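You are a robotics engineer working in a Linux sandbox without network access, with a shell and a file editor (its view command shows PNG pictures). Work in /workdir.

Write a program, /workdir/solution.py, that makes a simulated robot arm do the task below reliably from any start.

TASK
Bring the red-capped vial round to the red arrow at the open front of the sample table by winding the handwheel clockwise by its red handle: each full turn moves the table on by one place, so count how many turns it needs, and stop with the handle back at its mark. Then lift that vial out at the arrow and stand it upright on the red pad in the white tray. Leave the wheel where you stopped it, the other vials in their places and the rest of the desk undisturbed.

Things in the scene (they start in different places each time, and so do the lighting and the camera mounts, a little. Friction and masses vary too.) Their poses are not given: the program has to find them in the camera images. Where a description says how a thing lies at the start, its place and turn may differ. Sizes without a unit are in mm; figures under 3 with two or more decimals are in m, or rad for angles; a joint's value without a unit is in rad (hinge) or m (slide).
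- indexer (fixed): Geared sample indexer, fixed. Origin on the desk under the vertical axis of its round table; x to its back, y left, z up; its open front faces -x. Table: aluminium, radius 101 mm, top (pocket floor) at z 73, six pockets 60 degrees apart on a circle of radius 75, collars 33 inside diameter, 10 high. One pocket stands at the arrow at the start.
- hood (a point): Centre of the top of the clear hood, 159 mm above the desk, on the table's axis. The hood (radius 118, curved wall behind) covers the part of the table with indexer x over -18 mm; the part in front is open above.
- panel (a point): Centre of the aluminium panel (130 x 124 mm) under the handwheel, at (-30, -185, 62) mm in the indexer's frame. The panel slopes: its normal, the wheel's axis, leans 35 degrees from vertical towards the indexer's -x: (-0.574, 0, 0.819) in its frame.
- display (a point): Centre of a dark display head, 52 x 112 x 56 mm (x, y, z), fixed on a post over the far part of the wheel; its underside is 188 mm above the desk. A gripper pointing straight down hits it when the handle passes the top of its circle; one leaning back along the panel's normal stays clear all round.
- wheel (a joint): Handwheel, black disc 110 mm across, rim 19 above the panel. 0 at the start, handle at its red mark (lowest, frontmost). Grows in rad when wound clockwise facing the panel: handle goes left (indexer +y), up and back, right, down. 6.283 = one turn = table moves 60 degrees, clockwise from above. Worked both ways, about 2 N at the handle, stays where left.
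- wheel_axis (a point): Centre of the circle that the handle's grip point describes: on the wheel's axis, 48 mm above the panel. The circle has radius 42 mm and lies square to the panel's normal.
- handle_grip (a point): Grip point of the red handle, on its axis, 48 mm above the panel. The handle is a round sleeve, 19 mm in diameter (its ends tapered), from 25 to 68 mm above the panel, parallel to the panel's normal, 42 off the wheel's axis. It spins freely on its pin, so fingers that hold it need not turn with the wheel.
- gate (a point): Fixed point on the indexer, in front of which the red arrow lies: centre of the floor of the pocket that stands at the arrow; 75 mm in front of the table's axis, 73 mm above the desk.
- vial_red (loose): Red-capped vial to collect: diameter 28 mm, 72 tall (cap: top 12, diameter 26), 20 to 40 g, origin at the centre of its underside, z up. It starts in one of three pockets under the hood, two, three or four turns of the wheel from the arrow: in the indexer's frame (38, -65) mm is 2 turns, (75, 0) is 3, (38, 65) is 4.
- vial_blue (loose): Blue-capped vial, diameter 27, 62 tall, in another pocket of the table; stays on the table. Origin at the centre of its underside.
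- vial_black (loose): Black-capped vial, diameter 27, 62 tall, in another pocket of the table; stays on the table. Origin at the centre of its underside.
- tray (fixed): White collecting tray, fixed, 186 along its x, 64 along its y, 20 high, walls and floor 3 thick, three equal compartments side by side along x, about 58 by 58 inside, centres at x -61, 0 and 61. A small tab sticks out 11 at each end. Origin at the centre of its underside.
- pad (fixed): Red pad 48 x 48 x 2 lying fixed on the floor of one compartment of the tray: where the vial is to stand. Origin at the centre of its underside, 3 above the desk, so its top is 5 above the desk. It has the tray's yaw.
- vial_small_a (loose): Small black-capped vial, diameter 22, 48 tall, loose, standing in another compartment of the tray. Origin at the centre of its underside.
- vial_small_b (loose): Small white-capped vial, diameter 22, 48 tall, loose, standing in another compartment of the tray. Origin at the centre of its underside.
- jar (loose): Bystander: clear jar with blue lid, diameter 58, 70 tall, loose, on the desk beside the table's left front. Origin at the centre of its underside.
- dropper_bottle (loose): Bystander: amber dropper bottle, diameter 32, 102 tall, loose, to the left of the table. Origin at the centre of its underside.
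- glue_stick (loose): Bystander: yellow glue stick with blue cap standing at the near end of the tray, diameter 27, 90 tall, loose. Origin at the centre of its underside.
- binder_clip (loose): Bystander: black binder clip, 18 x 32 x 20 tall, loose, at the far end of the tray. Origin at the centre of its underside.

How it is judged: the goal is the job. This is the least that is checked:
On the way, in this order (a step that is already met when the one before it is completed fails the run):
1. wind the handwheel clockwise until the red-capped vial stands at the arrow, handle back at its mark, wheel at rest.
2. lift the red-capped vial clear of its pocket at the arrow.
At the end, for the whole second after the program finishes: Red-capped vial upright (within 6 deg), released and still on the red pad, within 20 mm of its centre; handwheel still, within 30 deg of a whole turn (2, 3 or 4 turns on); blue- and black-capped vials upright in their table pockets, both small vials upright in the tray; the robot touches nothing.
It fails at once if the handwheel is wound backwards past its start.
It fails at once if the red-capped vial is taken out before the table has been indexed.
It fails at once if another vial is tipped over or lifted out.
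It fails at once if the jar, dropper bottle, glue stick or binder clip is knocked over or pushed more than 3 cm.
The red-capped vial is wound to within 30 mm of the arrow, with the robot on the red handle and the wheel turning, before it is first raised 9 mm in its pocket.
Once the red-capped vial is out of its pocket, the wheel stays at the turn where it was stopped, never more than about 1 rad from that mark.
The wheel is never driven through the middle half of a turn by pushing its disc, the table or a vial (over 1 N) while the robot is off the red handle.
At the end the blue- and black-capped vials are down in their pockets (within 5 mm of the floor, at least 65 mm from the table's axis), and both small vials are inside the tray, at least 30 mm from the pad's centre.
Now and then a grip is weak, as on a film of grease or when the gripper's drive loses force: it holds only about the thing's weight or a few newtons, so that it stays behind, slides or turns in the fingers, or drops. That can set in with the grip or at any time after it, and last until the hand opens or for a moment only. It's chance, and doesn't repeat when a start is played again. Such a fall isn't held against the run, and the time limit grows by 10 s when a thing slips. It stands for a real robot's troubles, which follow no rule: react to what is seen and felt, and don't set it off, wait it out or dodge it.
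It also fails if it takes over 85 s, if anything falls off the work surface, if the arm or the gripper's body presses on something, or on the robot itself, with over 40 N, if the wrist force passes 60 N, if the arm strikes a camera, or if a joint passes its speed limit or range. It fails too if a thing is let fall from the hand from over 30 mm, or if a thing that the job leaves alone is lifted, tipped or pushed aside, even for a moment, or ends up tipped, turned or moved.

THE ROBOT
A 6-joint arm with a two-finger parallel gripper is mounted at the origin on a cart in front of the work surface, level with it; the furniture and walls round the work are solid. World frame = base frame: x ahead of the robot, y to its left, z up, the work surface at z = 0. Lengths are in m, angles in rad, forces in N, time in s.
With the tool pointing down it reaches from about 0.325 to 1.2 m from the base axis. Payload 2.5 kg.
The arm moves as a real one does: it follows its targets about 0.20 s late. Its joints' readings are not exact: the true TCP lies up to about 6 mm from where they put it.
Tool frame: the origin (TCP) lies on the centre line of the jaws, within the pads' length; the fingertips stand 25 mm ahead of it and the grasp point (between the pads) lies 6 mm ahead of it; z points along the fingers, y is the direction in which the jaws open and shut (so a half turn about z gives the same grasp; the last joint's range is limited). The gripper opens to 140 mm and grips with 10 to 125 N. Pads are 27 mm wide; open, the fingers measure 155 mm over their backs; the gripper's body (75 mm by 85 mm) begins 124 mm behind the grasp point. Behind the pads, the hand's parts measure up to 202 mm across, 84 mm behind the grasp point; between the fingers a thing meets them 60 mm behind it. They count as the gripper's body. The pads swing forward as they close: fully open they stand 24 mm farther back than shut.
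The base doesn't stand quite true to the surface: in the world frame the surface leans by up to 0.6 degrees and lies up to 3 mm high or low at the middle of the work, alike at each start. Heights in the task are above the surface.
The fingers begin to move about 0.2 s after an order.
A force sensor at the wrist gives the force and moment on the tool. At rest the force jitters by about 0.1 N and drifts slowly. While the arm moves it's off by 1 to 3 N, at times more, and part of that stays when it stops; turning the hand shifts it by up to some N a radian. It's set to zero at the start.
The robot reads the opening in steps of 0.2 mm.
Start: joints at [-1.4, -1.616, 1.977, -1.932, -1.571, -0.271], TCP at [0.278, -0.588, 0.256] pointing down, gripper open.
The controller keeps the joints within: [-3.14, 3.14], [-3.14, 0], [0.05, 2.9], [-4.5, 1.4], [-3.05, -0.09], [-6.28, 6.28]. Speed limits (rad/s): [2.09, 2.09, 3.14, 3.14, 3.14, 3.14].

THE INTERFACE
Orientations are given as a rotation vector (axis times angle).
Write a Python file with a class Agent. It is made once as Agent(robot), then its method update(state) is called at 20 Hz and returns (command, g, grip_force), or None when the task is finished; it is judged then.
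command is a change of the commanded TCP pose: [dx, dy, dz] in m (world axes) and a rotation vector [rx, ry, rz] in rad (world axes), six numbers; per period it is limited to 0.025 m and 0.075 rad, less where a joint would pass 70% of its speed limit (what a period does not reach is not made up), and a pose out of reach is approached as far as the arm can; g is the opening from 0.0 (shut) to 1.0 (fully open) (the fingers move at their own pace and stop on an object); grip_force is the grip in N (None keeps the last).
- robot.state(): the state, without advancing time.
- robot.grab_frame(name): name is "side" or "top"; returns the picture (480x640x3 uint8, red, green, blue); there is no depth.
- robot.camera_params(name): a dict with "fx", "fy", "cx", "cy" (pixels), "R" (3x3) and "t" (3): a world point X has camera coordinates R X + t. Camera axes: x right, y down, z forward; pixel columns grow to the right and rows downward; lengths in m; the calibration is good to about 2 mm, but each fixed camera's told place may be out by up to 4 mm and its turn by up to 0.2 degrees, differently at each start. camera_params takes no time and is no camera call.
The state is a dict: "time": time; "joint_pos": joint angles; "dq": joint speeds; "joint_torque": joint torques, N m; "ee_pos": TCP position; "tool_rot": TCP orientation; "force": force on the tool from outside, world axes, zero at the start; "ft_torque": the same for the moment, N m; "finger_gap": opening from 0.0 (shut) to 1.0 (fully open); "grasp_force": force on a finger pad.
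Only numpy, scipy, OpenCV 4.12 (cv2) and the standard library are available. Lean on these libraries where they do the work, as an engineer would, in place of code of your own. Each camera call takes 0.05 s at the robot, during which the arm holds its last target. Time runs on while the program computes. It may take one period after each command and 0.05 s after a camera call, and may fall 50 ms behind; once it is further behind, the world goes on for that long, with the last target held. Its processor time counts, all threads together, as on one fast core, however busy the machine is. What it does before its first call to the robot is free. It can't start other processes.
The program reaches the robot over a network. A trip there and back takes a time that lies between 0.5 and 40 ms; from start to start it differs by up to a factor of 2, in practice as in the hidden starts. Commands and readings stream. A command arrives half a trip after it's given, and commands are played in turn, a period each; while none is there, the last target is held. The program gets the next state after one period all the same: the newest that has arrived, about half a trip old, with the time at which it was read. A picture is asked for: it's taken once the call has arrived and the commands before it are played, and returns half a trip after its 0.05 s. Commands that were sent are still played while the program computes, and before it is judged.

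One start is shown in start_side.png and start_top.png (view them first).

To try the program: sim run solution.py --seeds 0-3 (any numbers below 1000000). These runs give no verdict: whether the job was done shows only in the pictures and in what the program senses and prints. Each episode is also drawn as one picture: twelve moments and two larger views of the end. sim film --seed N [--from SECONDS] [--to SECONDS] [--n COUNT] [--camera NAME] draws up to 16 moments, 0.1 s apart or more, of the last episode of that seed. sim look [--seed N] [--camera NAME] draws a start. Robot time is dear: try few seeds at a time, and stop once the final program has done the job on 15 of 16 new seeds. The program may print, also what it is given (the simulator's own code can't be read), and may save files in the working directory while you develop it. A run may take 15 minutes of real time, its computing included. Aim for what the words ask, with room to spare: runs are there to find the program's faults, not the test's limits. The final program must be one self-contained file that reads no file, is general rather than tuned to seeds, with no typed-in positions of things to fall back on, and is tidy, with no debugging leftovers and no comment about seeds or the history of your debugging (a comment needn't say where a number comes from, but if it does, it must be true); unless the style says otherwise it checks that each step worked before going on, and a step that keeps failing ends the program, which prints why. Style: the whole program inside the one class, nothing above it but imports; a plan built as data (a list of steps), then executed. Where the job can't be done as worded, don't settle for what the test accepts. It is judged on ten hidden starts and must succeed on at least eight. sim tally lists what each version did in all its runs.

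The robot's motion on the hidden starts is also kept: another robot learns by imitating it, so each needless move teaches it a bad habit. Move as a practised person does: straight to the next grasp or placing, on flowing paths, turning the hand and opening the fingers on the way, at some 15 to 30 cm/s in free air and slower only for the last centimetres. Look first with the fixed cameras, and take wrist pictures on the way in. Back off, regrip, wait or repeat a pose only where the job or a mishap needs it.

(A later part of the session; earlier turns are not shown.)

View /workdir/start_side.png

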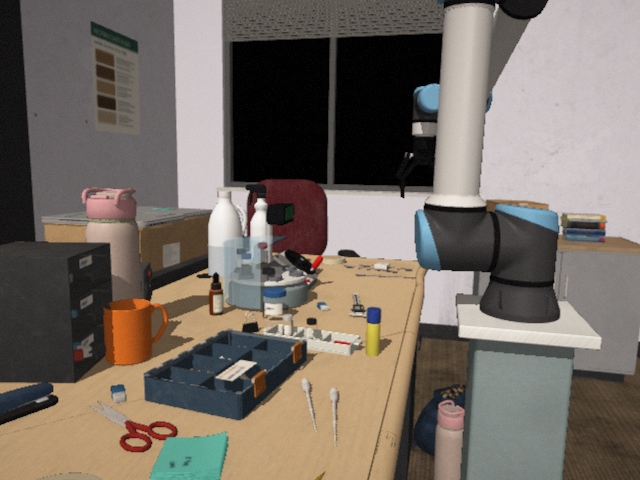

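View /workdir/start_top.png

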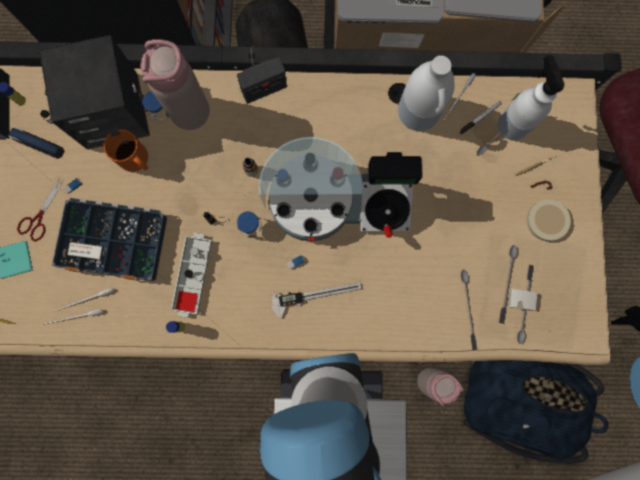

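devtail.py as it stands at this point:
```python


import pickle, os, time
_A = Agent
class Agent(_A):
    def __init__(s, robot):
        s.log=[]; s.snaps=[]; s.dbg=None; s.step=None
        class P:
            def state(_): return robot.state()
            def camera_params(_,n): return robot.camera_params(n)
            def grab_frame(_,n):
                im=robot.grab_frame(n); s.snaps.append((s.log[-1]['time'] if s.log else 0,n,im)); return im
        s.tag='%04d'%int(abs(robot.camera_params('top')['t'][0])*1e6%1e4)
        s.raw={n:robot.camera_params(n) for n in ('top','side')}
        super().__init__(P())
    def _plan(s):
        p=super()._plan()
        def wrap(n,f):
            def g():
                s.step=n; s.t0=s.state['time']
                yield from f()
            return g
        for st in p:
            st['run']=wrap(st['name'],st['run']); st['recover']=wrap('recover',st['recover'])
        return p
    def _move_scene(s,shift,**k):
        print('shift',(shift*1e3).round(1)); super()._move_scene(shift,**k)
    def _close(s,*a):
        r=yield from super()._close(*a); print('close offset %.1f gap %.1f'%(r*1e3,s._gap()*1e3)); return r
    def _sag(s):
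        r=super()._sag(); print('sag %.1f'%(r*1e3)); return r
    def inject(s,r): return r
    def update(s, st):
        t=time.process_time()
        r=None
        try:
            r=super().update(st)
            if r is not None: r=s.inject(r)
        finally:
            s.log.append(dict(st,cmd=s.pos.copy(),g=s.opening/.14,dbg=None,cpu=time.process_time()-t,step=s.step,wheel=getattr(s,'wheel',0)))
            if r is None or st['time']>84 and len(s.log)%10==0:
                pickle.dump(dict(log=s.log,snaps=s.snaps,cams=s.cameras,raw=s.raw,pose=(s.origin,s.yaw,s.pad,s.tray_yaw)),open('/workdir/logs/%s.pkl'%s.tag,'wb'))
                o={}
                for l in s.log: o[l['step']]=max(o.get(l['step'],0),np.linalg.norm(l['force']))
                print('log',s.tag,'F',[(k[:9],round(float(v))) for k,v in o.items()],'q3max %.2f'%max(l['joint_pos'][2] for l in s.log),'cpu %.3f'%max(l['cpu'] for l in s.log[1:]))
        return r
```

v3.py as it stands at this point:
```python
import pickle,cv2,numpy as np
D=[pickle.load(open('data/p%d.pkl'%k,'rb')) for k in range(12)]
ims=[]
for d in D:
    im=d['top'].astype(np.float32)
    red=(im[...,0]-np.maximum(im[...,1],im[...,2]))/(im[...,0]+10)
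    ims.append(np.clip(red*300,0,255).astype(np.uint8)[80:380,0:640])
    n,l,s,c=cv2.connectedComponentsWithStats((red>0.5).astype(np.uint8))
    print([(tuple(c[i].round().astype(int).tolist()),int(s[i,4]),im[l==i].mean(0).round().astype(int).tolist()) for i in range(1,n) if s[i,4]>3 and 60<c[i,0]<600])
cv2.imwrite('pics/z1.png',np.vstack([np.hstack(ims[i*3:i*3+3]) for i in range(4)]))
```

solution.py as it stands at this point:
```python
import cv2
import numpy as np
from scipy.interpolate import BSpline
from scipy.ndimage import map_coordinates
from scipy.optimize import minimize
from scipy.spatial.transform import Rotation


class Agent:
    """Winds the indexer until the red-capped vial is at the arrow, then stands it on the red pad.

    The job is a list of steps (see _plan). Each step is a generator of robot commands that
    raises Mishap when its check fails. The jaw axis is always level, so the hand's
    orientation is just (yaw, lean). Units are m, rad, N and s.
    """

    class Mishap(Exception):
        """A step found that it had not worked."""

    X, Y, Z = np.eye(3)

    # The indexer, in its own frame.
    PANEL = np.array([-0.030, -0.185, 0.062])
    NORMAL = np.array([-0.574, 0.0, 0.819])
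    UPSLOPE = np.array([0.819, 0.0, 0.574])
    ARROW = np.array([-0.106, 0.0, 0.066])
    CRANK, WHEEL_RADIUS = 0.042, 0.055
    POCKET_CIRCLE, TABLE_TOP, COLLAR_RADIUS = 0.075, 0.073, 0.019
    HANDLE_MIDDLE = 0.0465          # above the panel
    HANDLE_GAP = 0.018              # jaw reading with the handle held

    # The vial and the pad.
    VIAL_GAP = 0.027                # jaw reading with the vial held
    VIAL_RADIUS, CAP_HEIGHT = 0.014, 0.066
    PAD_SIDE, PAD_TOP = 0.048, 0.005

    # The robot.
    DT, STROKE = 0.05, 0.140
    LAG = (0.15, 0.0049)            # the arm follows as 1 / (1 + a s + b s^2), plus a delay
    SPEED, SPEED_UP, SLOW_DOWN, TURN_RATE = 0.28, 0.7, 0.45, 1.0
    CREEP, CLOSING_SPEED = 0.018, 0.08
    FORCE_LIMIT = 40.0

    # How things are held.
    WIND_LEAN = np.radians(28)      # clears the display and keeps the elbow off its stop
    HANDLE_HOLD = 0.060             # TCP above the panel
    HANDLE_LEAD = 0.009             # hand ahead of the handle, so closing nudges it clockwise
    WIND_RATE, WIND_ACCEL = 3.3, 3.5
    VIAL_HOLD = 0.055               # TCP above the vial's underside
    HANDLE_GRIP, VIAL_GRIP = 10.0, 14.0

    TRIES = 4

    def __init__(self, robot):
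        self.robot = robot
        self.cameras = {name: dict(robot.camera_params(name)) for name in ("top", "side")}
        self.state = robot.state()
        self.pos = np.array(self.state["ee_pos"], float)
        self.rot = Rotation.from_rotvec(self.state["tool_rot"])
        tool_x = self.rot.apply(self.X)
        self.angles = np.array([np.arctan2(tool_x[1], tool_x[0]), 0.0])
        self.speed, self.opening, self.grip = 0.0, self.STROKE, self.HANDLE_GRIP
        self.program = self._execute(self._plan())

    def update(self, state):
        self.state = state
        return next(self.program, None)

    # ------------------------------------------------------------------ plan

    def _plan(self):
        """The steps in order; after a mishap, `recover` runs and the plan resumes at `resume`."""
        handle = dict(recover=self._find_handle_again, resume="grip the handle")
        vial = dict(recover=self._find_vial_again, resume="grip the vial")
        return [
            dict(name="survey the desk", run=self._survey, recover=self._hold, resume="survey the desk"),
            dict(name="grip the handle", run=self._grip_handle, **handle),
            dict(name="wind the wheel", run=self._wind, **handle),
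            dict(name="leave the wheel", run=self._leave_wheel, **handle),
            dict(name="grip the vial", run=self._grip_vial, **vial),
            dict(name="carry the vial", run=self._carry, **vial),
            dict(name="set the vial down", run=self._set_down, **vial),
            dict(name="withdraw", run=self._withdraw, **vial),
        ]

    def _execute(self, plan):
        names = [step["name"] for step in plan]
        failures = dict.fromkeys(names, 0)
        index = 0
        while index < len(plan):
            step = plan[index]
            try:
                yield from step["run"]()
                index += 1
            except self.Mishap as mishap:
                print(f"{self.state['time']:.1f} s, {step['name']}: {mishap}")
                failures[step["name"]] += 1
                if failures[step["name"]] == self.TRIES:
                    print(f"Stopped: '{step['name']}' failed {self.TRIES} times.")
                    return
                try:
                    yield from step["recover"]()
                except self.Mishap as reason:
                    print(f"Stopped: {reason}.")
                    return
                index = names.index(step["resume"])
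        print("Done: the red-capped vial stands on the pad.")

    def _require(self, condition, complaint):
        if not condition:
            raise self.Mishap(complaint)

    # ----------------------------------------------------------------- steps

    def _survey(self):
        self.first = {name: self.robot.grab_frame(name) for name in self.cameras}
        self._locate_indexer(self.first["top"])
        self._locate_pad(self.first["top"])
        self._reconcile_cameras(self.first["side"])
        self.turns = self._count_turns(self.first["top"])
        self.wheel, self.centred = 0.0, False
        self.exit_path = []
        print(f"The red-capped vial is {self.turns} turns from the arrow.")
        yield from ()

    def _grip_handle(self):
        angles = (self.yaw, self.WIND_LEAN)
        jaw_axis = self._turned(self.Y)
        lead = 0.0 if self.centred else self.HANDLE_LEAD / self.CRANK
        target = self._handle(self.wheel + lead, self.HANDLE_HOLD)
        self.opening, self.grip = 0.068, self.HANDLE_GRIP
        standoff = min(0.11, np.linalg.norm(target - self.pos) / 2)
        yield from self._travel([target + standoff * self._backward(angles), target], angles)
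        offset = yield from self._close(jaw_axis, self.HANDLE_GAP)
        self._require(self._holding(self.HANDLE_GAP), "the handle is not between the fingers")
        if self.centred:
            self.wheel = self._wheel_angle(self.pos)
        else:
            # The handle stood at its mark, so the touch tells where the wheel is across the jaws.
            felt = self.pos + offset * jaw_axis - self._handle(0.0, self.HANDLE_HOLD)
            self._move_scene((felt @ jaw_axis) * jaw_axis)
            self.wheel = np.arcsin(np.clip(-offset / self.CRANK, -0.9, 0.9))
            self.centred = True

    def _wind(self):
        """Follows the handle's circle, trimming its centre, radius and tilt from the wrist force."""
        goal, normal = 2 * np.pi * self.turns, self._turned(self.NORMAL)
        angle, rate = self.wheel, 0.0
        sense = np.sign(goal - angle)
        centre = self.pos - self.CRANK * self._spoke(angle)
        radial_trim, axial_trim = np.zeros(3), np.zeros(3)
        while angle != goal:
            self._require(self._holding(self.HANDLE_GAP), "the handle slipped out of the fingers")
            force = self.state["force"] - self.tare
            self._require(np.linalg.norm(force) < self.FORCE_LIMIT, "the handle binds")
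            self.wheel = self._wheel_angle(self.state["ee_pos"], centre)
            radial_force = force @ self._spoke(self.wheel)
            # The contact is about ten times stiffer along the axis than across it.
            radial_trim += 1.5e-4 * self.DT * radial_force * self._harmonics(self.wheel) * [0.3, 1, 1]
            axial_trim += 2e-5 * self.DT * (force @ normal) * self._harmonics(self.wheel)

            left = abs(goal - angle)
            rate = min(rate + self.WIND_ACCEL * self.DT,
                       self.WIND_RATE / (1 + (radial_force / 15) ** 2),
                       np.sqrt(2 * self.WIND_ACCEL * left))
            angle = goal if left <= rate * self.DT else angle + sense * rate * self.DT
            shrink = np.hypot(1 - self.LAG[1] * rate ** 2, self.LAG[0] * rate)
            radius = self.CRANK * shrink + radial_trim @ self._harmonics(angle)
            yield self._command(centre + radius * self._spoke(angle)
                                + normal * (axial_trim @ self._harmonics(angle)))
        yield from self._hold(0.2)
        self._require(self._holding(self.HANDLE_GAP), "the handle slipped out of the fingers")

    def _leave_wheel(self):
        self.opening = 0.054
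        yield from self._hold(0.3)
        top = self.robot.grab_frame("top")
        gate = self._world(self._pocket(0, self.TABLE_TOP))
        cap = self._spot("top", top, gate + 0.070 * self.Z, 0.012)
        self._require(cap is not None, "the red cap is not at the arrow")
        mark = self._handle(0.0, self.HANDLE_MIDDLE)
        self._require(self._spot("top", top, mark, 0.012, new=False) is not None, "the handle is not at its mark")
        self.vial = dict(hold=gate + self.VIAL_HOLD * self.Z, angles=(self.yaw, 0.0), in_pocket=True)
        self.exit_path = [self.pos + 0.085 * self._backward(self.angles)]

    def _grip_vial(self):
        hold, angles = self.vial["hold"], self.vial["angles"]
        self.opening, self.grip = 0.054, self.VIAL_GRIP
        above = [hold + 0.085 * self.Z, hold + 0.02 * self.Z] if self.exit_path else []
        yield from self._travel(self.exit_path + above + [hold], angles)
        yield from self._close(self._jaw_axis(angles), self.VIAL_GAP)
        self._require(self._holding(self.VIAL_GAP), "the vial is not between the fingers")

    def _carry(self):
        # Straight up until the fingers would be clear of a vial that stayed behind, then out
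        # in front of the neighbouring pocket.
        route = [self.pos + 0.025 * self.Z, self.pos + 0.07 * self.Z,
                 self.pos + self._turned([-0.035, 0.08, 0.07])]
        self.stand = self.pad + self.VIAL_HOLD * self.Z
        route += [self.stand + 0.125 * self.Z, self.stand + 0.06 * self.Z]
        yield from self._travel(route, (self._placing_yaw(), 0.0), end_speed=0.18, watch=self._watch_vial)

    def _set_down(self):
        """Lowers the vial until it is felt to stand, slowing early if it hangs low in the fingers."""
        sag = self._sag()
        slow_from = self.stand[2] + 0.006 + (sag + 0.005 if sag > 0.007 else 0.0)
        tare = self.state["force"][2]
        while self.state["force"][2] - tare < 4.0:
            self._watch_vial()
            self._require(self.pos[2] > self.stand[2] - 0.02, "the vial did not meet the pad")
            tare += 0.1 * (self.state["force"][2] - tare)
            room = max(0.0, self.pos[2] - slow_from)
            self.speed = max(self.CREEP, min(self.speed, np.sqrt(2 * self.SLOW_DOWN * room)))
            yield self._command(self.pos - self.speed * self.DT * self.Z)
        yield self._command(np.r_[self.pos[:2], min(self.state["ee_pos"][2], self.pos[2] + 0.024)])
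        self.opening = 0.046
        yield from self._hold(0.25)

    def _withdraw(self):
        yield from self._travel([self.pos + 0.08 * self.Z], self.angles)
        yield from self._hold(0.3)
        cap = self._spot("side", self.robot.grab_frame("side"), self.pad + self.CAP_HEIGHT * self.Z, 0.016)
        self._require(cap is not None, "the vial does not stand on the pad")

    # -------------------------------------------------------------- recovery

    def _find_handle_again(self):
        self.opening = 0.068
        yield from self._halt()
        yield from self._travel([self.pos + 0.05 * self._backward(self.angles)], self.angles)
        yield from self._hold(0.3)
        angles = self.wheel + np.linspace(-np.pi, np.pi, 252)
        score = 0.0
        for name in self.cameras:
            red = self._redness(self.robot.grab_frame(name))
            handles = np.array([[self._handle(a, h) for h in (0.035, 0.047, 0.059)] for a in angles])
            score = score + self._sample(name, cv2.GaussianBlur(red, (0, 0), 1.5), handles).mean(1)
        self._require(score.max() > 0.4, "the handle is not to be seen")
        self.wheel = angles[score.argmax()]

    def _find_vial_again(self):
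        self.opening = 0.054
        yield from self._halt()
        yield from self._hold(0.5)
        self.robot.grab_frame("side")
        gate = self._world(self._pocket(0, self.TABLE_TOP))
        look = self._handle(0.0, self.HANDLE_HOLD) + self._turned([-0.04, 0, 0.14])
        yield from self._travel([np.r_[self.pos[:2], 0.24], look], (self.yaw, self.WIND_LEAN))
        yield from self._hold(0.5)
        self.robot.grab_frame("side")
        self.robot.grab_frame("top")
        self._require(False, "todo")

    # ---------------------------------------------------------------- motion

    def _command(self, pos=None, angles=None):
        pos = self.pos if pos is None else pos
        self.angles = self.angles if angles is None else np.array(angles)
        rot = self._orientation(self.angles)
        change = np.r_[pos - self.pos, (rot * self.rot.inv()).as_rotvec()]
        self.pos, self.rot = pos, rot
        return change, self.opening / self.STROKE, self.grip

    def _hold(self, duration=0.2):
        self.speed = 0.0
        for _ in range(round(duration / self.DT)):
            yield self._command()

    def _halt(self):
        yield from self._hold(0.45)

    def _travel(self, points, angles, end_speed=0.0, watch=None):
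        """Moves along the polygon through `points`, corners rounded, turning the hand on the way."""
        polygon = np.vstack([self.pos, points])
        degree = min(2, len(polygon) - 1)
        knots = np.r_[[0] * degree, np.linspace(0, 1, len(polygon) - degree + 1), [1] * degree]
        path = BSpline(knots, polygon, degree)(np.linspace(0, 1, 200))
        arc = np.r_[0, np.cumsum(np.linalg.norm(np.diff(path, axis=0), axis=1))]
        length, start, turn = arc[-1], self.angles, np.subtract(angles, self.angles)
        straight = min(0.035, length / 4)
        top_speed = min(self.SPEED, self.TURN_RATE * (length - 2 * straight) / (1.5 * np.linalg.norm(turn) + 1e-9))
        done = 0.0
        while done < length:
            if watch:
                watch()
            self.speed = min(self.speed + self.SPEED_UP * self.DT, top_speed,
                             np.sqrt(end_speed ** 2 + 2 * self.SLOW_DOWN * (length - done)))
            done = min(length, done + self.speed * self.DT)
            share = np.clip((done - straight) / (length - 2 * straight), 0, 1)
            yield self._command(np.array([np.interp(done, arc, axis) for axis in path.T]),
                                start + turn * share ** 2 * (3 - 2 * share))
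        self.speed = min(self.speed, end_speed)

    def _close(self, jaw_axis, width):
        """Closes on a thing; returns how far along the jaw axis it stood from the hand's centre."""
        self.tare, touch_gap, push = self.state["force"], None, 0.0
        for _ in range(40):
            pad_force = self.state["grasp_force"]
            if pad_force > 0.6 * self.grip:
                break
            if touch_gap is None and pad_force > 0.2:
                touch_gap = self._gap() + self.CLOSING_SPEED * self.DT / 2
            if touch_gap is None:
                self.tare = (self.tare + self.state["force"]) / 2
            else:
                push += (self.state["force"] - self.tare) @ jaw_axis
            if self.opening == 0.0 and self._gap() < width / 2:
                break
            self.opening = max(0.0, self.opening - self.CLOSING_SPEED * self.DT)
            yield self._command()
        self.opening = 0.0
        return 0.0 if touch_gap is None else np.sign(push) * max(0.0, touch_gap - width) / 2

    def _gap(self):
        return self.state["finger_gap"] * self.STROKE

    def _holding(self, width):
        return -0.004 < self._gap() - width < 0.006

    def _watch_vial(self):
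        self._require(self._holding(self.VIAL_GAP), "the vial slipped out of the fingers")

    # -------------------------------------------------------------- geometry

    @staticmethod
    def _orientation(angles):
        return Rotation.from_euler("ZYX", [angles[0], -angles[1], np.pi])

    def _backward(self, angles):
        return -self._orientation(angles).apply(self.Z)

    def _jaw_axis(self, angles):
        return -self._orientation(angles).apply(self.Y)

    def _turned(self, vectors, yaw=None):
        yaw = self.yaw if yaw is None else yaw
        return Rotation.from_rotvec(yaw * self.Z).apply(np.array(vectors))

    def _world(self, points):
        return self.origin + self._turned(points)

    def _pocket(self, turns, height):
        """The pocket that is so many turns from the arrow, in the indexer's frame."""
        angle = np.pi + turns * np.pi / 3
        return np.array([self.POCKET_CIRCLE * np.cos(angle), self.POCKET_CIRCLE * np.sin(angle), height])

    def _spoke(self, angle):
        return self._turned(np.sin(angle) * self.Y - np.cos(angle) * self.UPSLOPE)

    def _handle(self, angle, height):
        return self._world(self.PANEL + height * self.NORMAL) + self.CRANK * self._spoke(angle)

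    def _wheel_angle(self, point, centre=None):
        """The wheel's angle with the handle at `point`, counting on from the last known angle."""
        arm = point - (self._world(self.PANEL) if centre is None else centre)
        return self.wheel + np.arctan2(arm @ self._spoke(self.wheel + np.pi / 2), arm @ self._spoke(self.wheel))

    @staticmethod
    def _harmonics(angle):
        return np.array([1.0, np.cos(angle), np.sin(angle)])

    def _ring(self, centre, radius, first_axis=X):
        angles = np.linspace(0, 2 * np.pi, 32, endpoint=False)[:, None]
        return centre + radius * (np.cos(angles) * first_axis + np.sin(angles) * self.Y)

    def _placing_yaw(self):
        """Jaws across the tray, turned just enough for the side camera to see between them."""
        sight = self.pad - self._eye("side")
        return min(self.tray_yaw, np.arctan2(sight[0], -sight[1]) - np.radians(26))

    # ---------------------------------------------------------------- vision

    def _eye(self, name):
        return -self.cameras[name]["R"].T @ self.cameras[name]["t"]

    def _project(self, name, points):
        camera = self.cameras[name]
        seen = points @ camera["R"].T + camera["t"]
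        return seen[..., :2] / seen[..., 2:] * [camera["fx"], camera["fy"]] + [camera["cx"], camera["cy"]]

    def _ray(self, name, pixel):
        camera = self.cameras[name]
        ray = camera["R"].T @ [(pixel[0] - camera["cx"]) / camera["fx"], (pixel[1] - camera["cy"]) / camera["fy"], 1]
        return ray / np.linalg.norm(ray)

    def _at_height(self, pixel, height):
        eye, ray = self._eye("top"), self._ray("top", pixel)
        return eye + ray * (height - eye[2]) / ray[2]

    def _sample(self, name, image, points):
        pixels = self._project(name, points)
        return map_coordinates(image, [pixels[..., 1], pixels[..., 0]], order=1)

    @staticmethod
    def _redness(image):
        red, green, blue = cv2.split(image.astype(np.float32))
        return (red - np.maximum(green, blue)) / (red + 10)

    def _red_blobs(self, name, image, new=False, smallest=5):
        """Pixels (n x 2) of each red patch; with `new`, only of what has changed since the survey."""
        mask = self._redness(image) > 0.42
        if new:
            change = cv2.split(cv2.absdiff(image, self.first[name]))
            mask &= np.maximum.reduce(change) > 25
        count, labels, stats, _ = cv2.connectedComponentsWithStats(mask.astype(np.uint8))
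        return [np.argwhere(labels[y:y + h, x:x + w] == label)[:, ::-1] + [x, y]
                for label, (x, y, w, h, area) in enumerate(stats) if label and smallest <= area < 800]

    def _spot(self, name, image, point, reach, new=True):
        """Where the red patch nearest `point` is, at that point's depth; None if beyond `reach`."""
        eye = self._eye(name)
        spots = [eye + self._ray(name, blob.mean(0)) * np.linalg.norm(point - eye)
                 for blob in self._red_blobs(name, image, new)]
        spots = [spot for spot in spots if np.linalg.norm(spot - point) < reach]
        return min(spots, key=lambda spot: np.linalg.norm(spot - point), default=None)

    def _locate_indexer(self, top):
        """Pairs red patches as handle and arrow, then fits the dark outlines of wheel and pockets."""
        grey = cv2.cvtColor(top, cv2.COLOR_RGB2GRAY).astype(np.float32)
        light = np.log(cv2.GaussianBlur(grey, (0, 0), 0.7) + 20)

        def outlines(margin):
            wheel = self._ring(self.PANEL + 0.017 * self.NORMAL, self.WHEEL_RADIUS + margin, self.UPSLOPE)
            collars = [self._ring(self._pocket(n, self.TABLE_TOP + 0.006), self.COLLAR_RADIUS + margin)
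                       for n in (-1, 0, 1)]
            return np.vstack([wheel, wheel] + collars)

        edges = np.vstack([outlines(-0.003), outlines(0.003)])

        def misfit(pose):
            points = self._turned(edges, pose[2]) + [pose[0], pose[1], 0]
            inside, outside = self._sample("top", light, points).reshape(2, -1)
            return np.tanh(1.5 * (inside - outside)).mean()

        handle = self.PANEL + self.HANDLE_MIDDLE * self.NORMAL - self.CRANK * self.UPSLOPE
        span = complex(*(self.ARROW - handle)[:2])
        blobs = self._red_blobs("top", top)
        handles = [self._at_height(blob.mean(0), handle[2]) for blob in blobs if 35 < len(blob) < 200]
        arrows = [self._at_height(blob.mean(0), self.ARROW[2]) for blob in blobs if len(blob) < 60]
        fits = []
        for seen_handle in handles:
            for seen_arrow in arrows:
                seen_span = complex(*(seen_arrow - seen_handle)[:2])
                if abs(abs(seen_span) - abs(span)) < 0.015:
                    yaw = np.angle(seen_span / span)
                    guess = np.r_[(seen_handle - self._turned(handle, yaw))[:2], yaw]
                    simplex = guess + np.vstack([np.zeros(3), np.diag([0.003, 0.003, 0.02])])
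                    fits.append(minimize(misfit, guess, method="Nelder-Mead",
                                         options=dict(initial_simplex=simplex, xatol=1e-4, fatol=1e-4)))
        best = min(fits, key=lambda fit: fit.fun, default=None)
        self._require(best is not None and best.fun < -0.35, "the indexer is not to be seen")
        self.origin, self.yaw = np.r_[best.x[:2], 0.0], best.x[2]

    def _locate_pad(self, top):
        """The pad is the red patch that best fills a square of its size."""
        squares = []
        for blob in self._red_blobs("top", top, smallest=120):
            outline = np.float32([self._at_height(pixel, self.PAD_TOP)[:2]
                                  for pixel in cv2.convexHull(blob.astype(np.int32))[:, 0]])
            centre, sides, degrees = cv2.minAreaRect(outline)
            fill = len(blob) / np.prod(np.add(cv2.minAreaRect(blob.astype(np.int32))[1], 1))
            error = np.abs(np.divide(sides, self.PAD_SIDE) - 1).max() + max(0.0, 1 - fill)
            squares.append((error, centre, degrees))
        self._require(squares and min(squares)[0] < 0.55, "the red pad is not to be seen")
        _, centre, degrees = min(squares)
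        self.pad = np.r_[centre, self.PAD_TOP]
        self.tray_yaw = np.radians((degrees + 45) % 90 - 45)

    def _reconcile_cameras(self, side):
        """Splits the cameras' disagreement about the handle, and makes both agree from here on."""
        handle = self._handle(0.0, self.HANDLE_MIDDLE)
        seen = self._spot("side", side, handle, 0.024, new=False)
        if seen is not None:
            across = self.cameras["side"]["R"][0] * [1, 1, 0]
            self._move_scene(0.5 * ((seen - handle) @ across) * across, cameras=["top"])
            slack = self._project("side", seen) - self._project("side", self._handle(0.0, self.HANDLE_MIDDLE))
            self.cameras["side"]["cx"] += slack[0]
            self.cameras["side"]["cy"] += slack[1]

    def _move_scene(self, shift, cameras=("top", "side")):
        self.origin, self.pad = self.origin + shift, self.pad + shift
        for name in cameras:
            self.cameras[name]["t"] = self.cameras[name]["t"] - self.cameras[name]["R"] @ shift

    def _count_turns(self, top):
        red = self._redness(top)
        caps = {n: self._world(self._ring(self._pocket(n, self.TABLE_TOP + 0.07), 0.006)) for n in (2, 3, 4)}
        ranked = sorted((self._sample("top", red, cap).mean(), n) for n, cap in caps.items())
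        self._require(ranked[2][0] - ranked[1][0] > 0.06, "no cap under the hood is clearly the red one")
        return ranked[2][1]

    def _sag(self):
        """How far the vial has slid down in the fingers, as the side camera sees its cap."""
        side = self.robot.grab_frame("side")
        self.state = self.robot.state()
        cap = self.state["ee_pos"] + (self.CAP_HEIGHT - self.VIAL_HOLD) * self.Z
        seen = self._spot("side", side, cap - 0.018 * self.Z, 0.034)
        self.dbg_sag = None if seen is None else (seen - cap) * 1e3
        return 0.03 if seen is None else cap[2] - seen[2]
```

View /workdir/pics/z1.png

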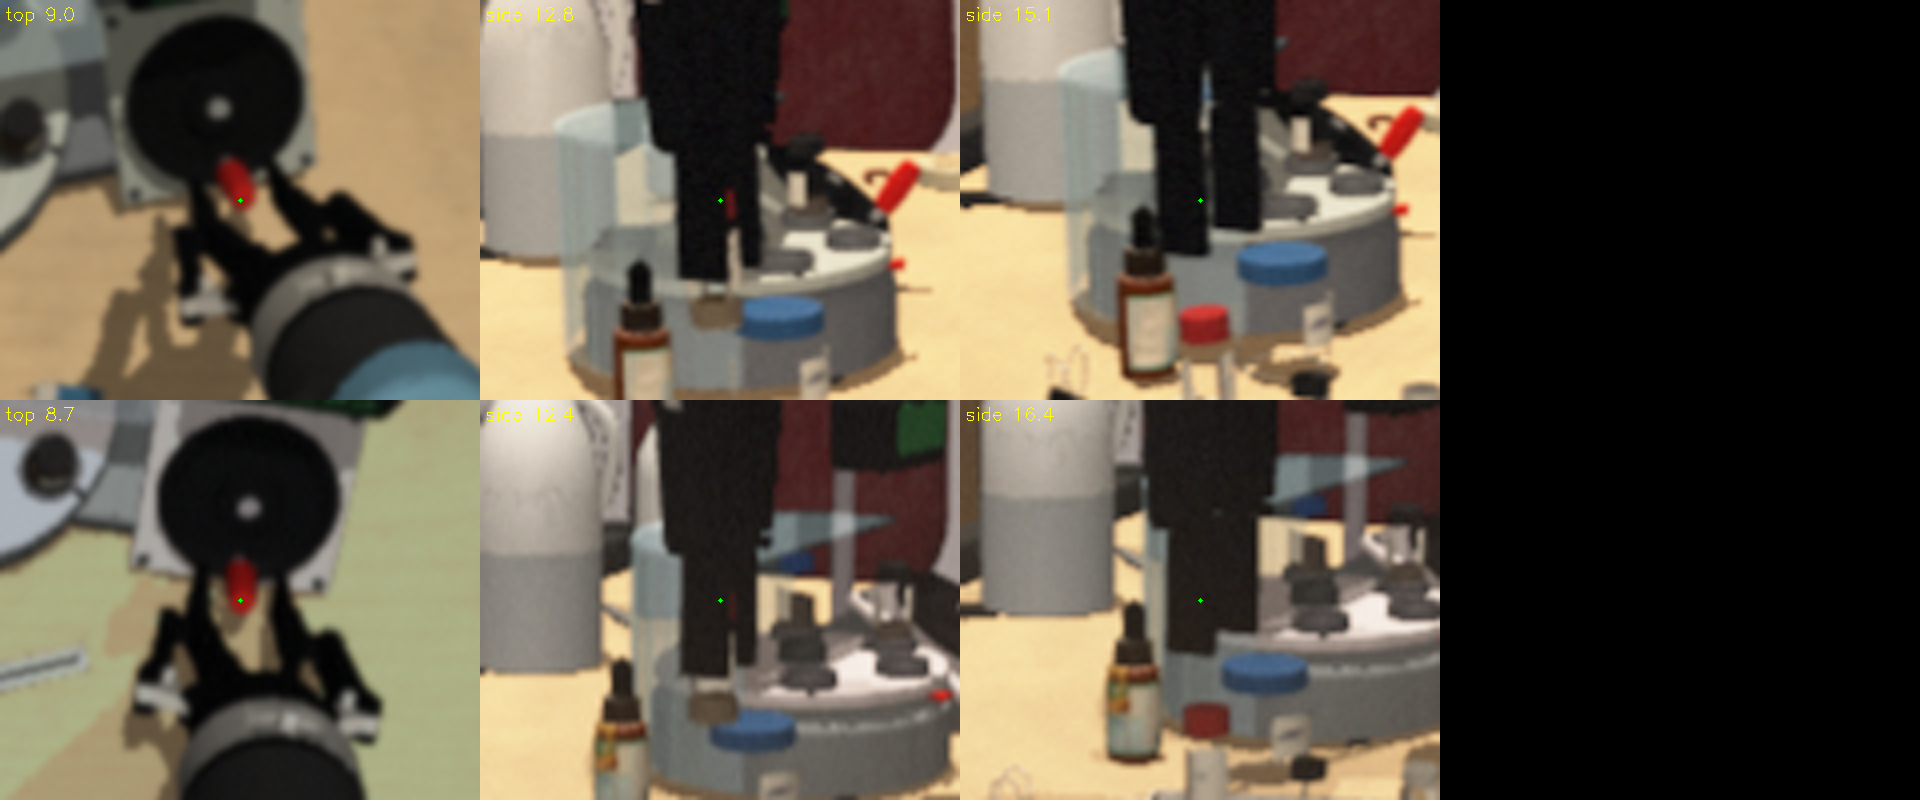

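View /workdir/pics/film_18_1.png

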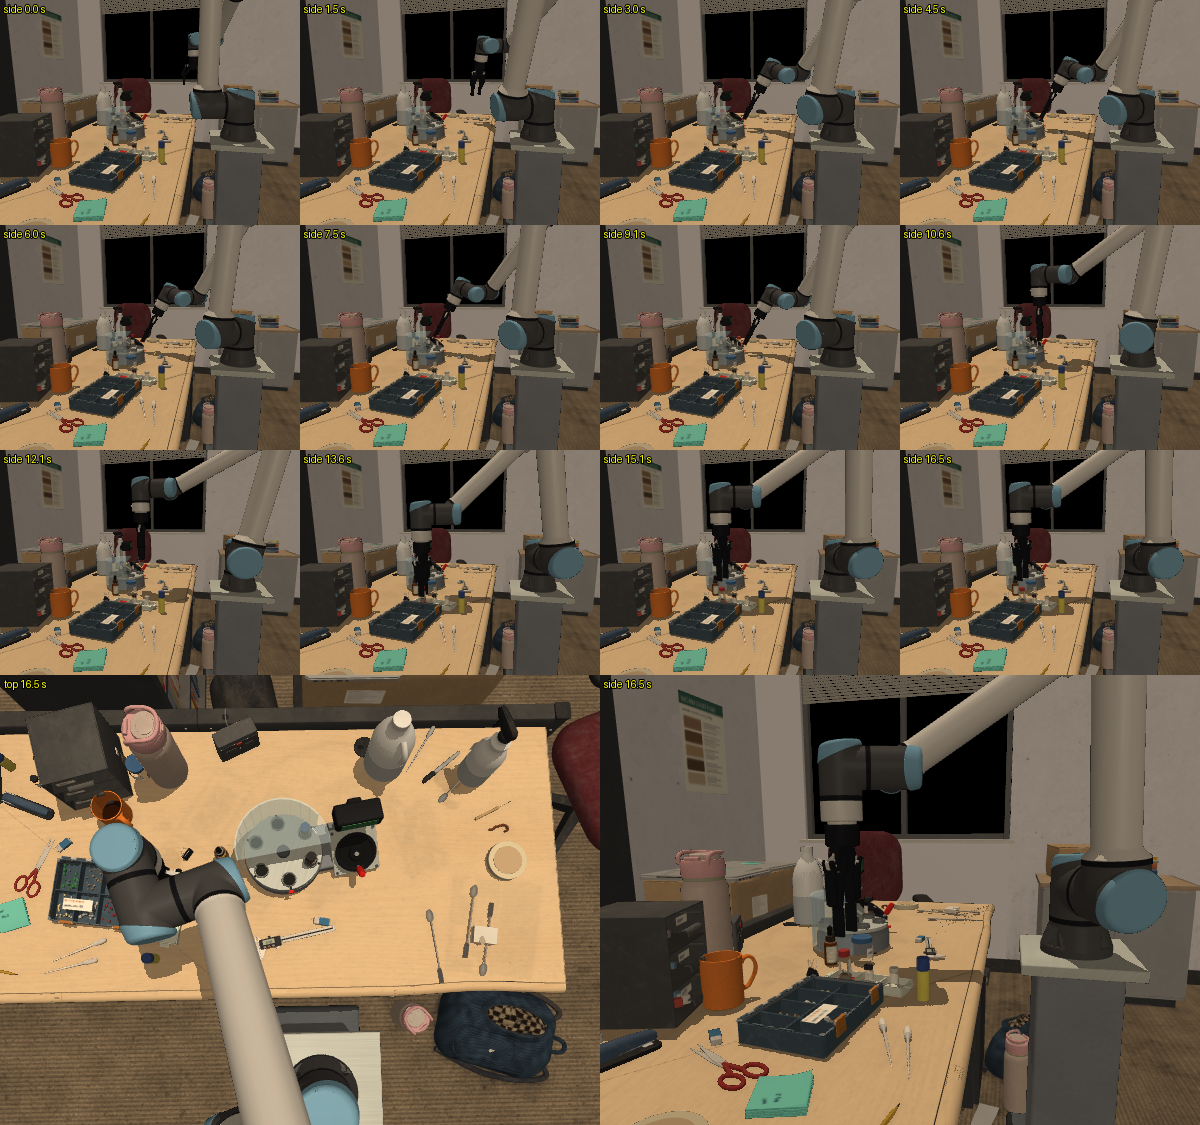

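```bash
cd /workdir; python3 - <<'E'
s=open('solution.py').read()
def R(a,b):
    global s
    assert a in s,a
    s=s.replace(a,b)
R("CREEP, CLOSING_SPEED = 0.018, 0.08","CREEP, CLOSING_SPEED = 0.010, 0.08")
R("HANDLE_LEAD = 0.009","HANDLE_LEAD = 0.007")
R("0.068","0.072")
R("10.0, 14.0","10.0, 10.0")
R("axial_trim += 2e-5","axial_trim += 2.5e-5")
R("        self.robot = robot\n","        cv2.setNumThreads(1)\n        self.robot = robot\n")
R("np.radians(26)","np.radians(30)")
open('solution.py','w').write(s)
E
cat > inj.py <<'E'
_B=Agent
class Agent(_B):
    fired=False
    def inject(s,r):
        f=FAULT.get(s.tag) or FAULT.get('*')
        if f and s.fired is False and s.step==f[0] and s.state['time']-s.t0>=f[1]: s.fired=s.state['time']; print('inject',f,s.fired)
        if f and s.fired is not False and s.state['time']-s.fired<f[2]: return r[0],f[3]/140,r[2]
        return r
E
mk(){ (echo "FAULT=$1"; cat solution.py devtail.py inj.py) > dev.py; }
mk "{'9582':('carry the vial',.9,.4,35),'3732':('carry the vial',.45,.4,35),'8344':('carry the vial',1.6,.4,35)}"; sim run dev.py --seeds 0,1,4 | grep -v -E "shift|close|turns"
cat > rec.py <<'E'
import pickle,sys,numpy as np,cv2
rows=[]
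for tag in sys.argv[1:]:
    d=pickle.load(open('logs/%s.pkl'%tag,'rb'))
    top=[im for t,n,im in d['snaps'] if n=='top'][-1];side=[im for t,n,im in d['snaps'] if n=='side'][-1]
    rows.append(np.hstack([cv2.resize(top[150:350,130:450,::-1],None,fx=3,fy=3,interpolation=cv2.INTER_CUBIC),cv2.resize(side[200:400,170:490,::-1],None,fx=3,fy=3,interpolation=cv2.INTER_CUBIC)]))
cv2.imwrite('pics/z1.png',np.vstack(rows))
E
python3 rec.py 8344 9582 3732; mkdir -p keep; for t in 8344 9582 3732; do cp logs/$t.pkl keep/a$t.pkl; done
```

View /workdir/pics/z1.png

```text
seed 0: ran (20.25 s)
  peaks (forces smoothed over 0.04 s; joint_speed as a share of its limit): {'wrist_N': 14.66, 'joint_speed': 0.45}
  printed:
    inject ('carry the vial', 1.6, 0.4, 35) 14.4417
    14.7 s, carry the vial: the vial slipped out of the fingers
    Stopped: todo.
    log 8344 F [('grip the ', 3), ('wind the ', 15), ('leave the', 3), ('grip the ', 4), ('carry the', 5), ('recover', 4)] q3max 2.61 cpu 0.134
seed 1: ran (17.3 s)
  peaks (forces smoothed over 0.04 s; joint_speed as a share of its limit): {'wrist_N': 20.9, 'joint_speed': 0.48}
  printed:
    inject ('carry the vial', 0.9, 0.4, 35) 12.1417
    12.4 s, carry the vial: the vial slipped out of the fingers
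    Stopped: todo.
    log 9582 F [('grip the ', 4), ('wind the ', 22), ('leave the', 1), ('grip the ', 4), ('carry the', 5), ('recover', 4)] q3max 2.61 cpu 0.189
seed 4: ran (16.19 s)
  peaks (forces smoothed over 0.04 s; joint_speed as a share of its limit): {'wrist_N': 15.64, 'joint_speed': 0.63}
  printed:
    inject ('carry the vial', 0.45, 0.4, 35) 11.4417
    11.7 s, carry the vial: the vial slipped out of the fingers
    Stopped: todo.
    log 3732 F [('grip the ', 4), ('wind the ', 16), ('leave the', 3), ('grip the ', 3), ('carry the', 4), ('recover', 3)] q3max 2.78 cpu 0.282
seed 0 drawn, picture: /workdir/pics/film_21_0.png
seed 1 drawn, picture: /workdir/pics/film_21_1.png
seed 4 drawn, picture: /workdir/pics/film_21_4.png
3 run
```

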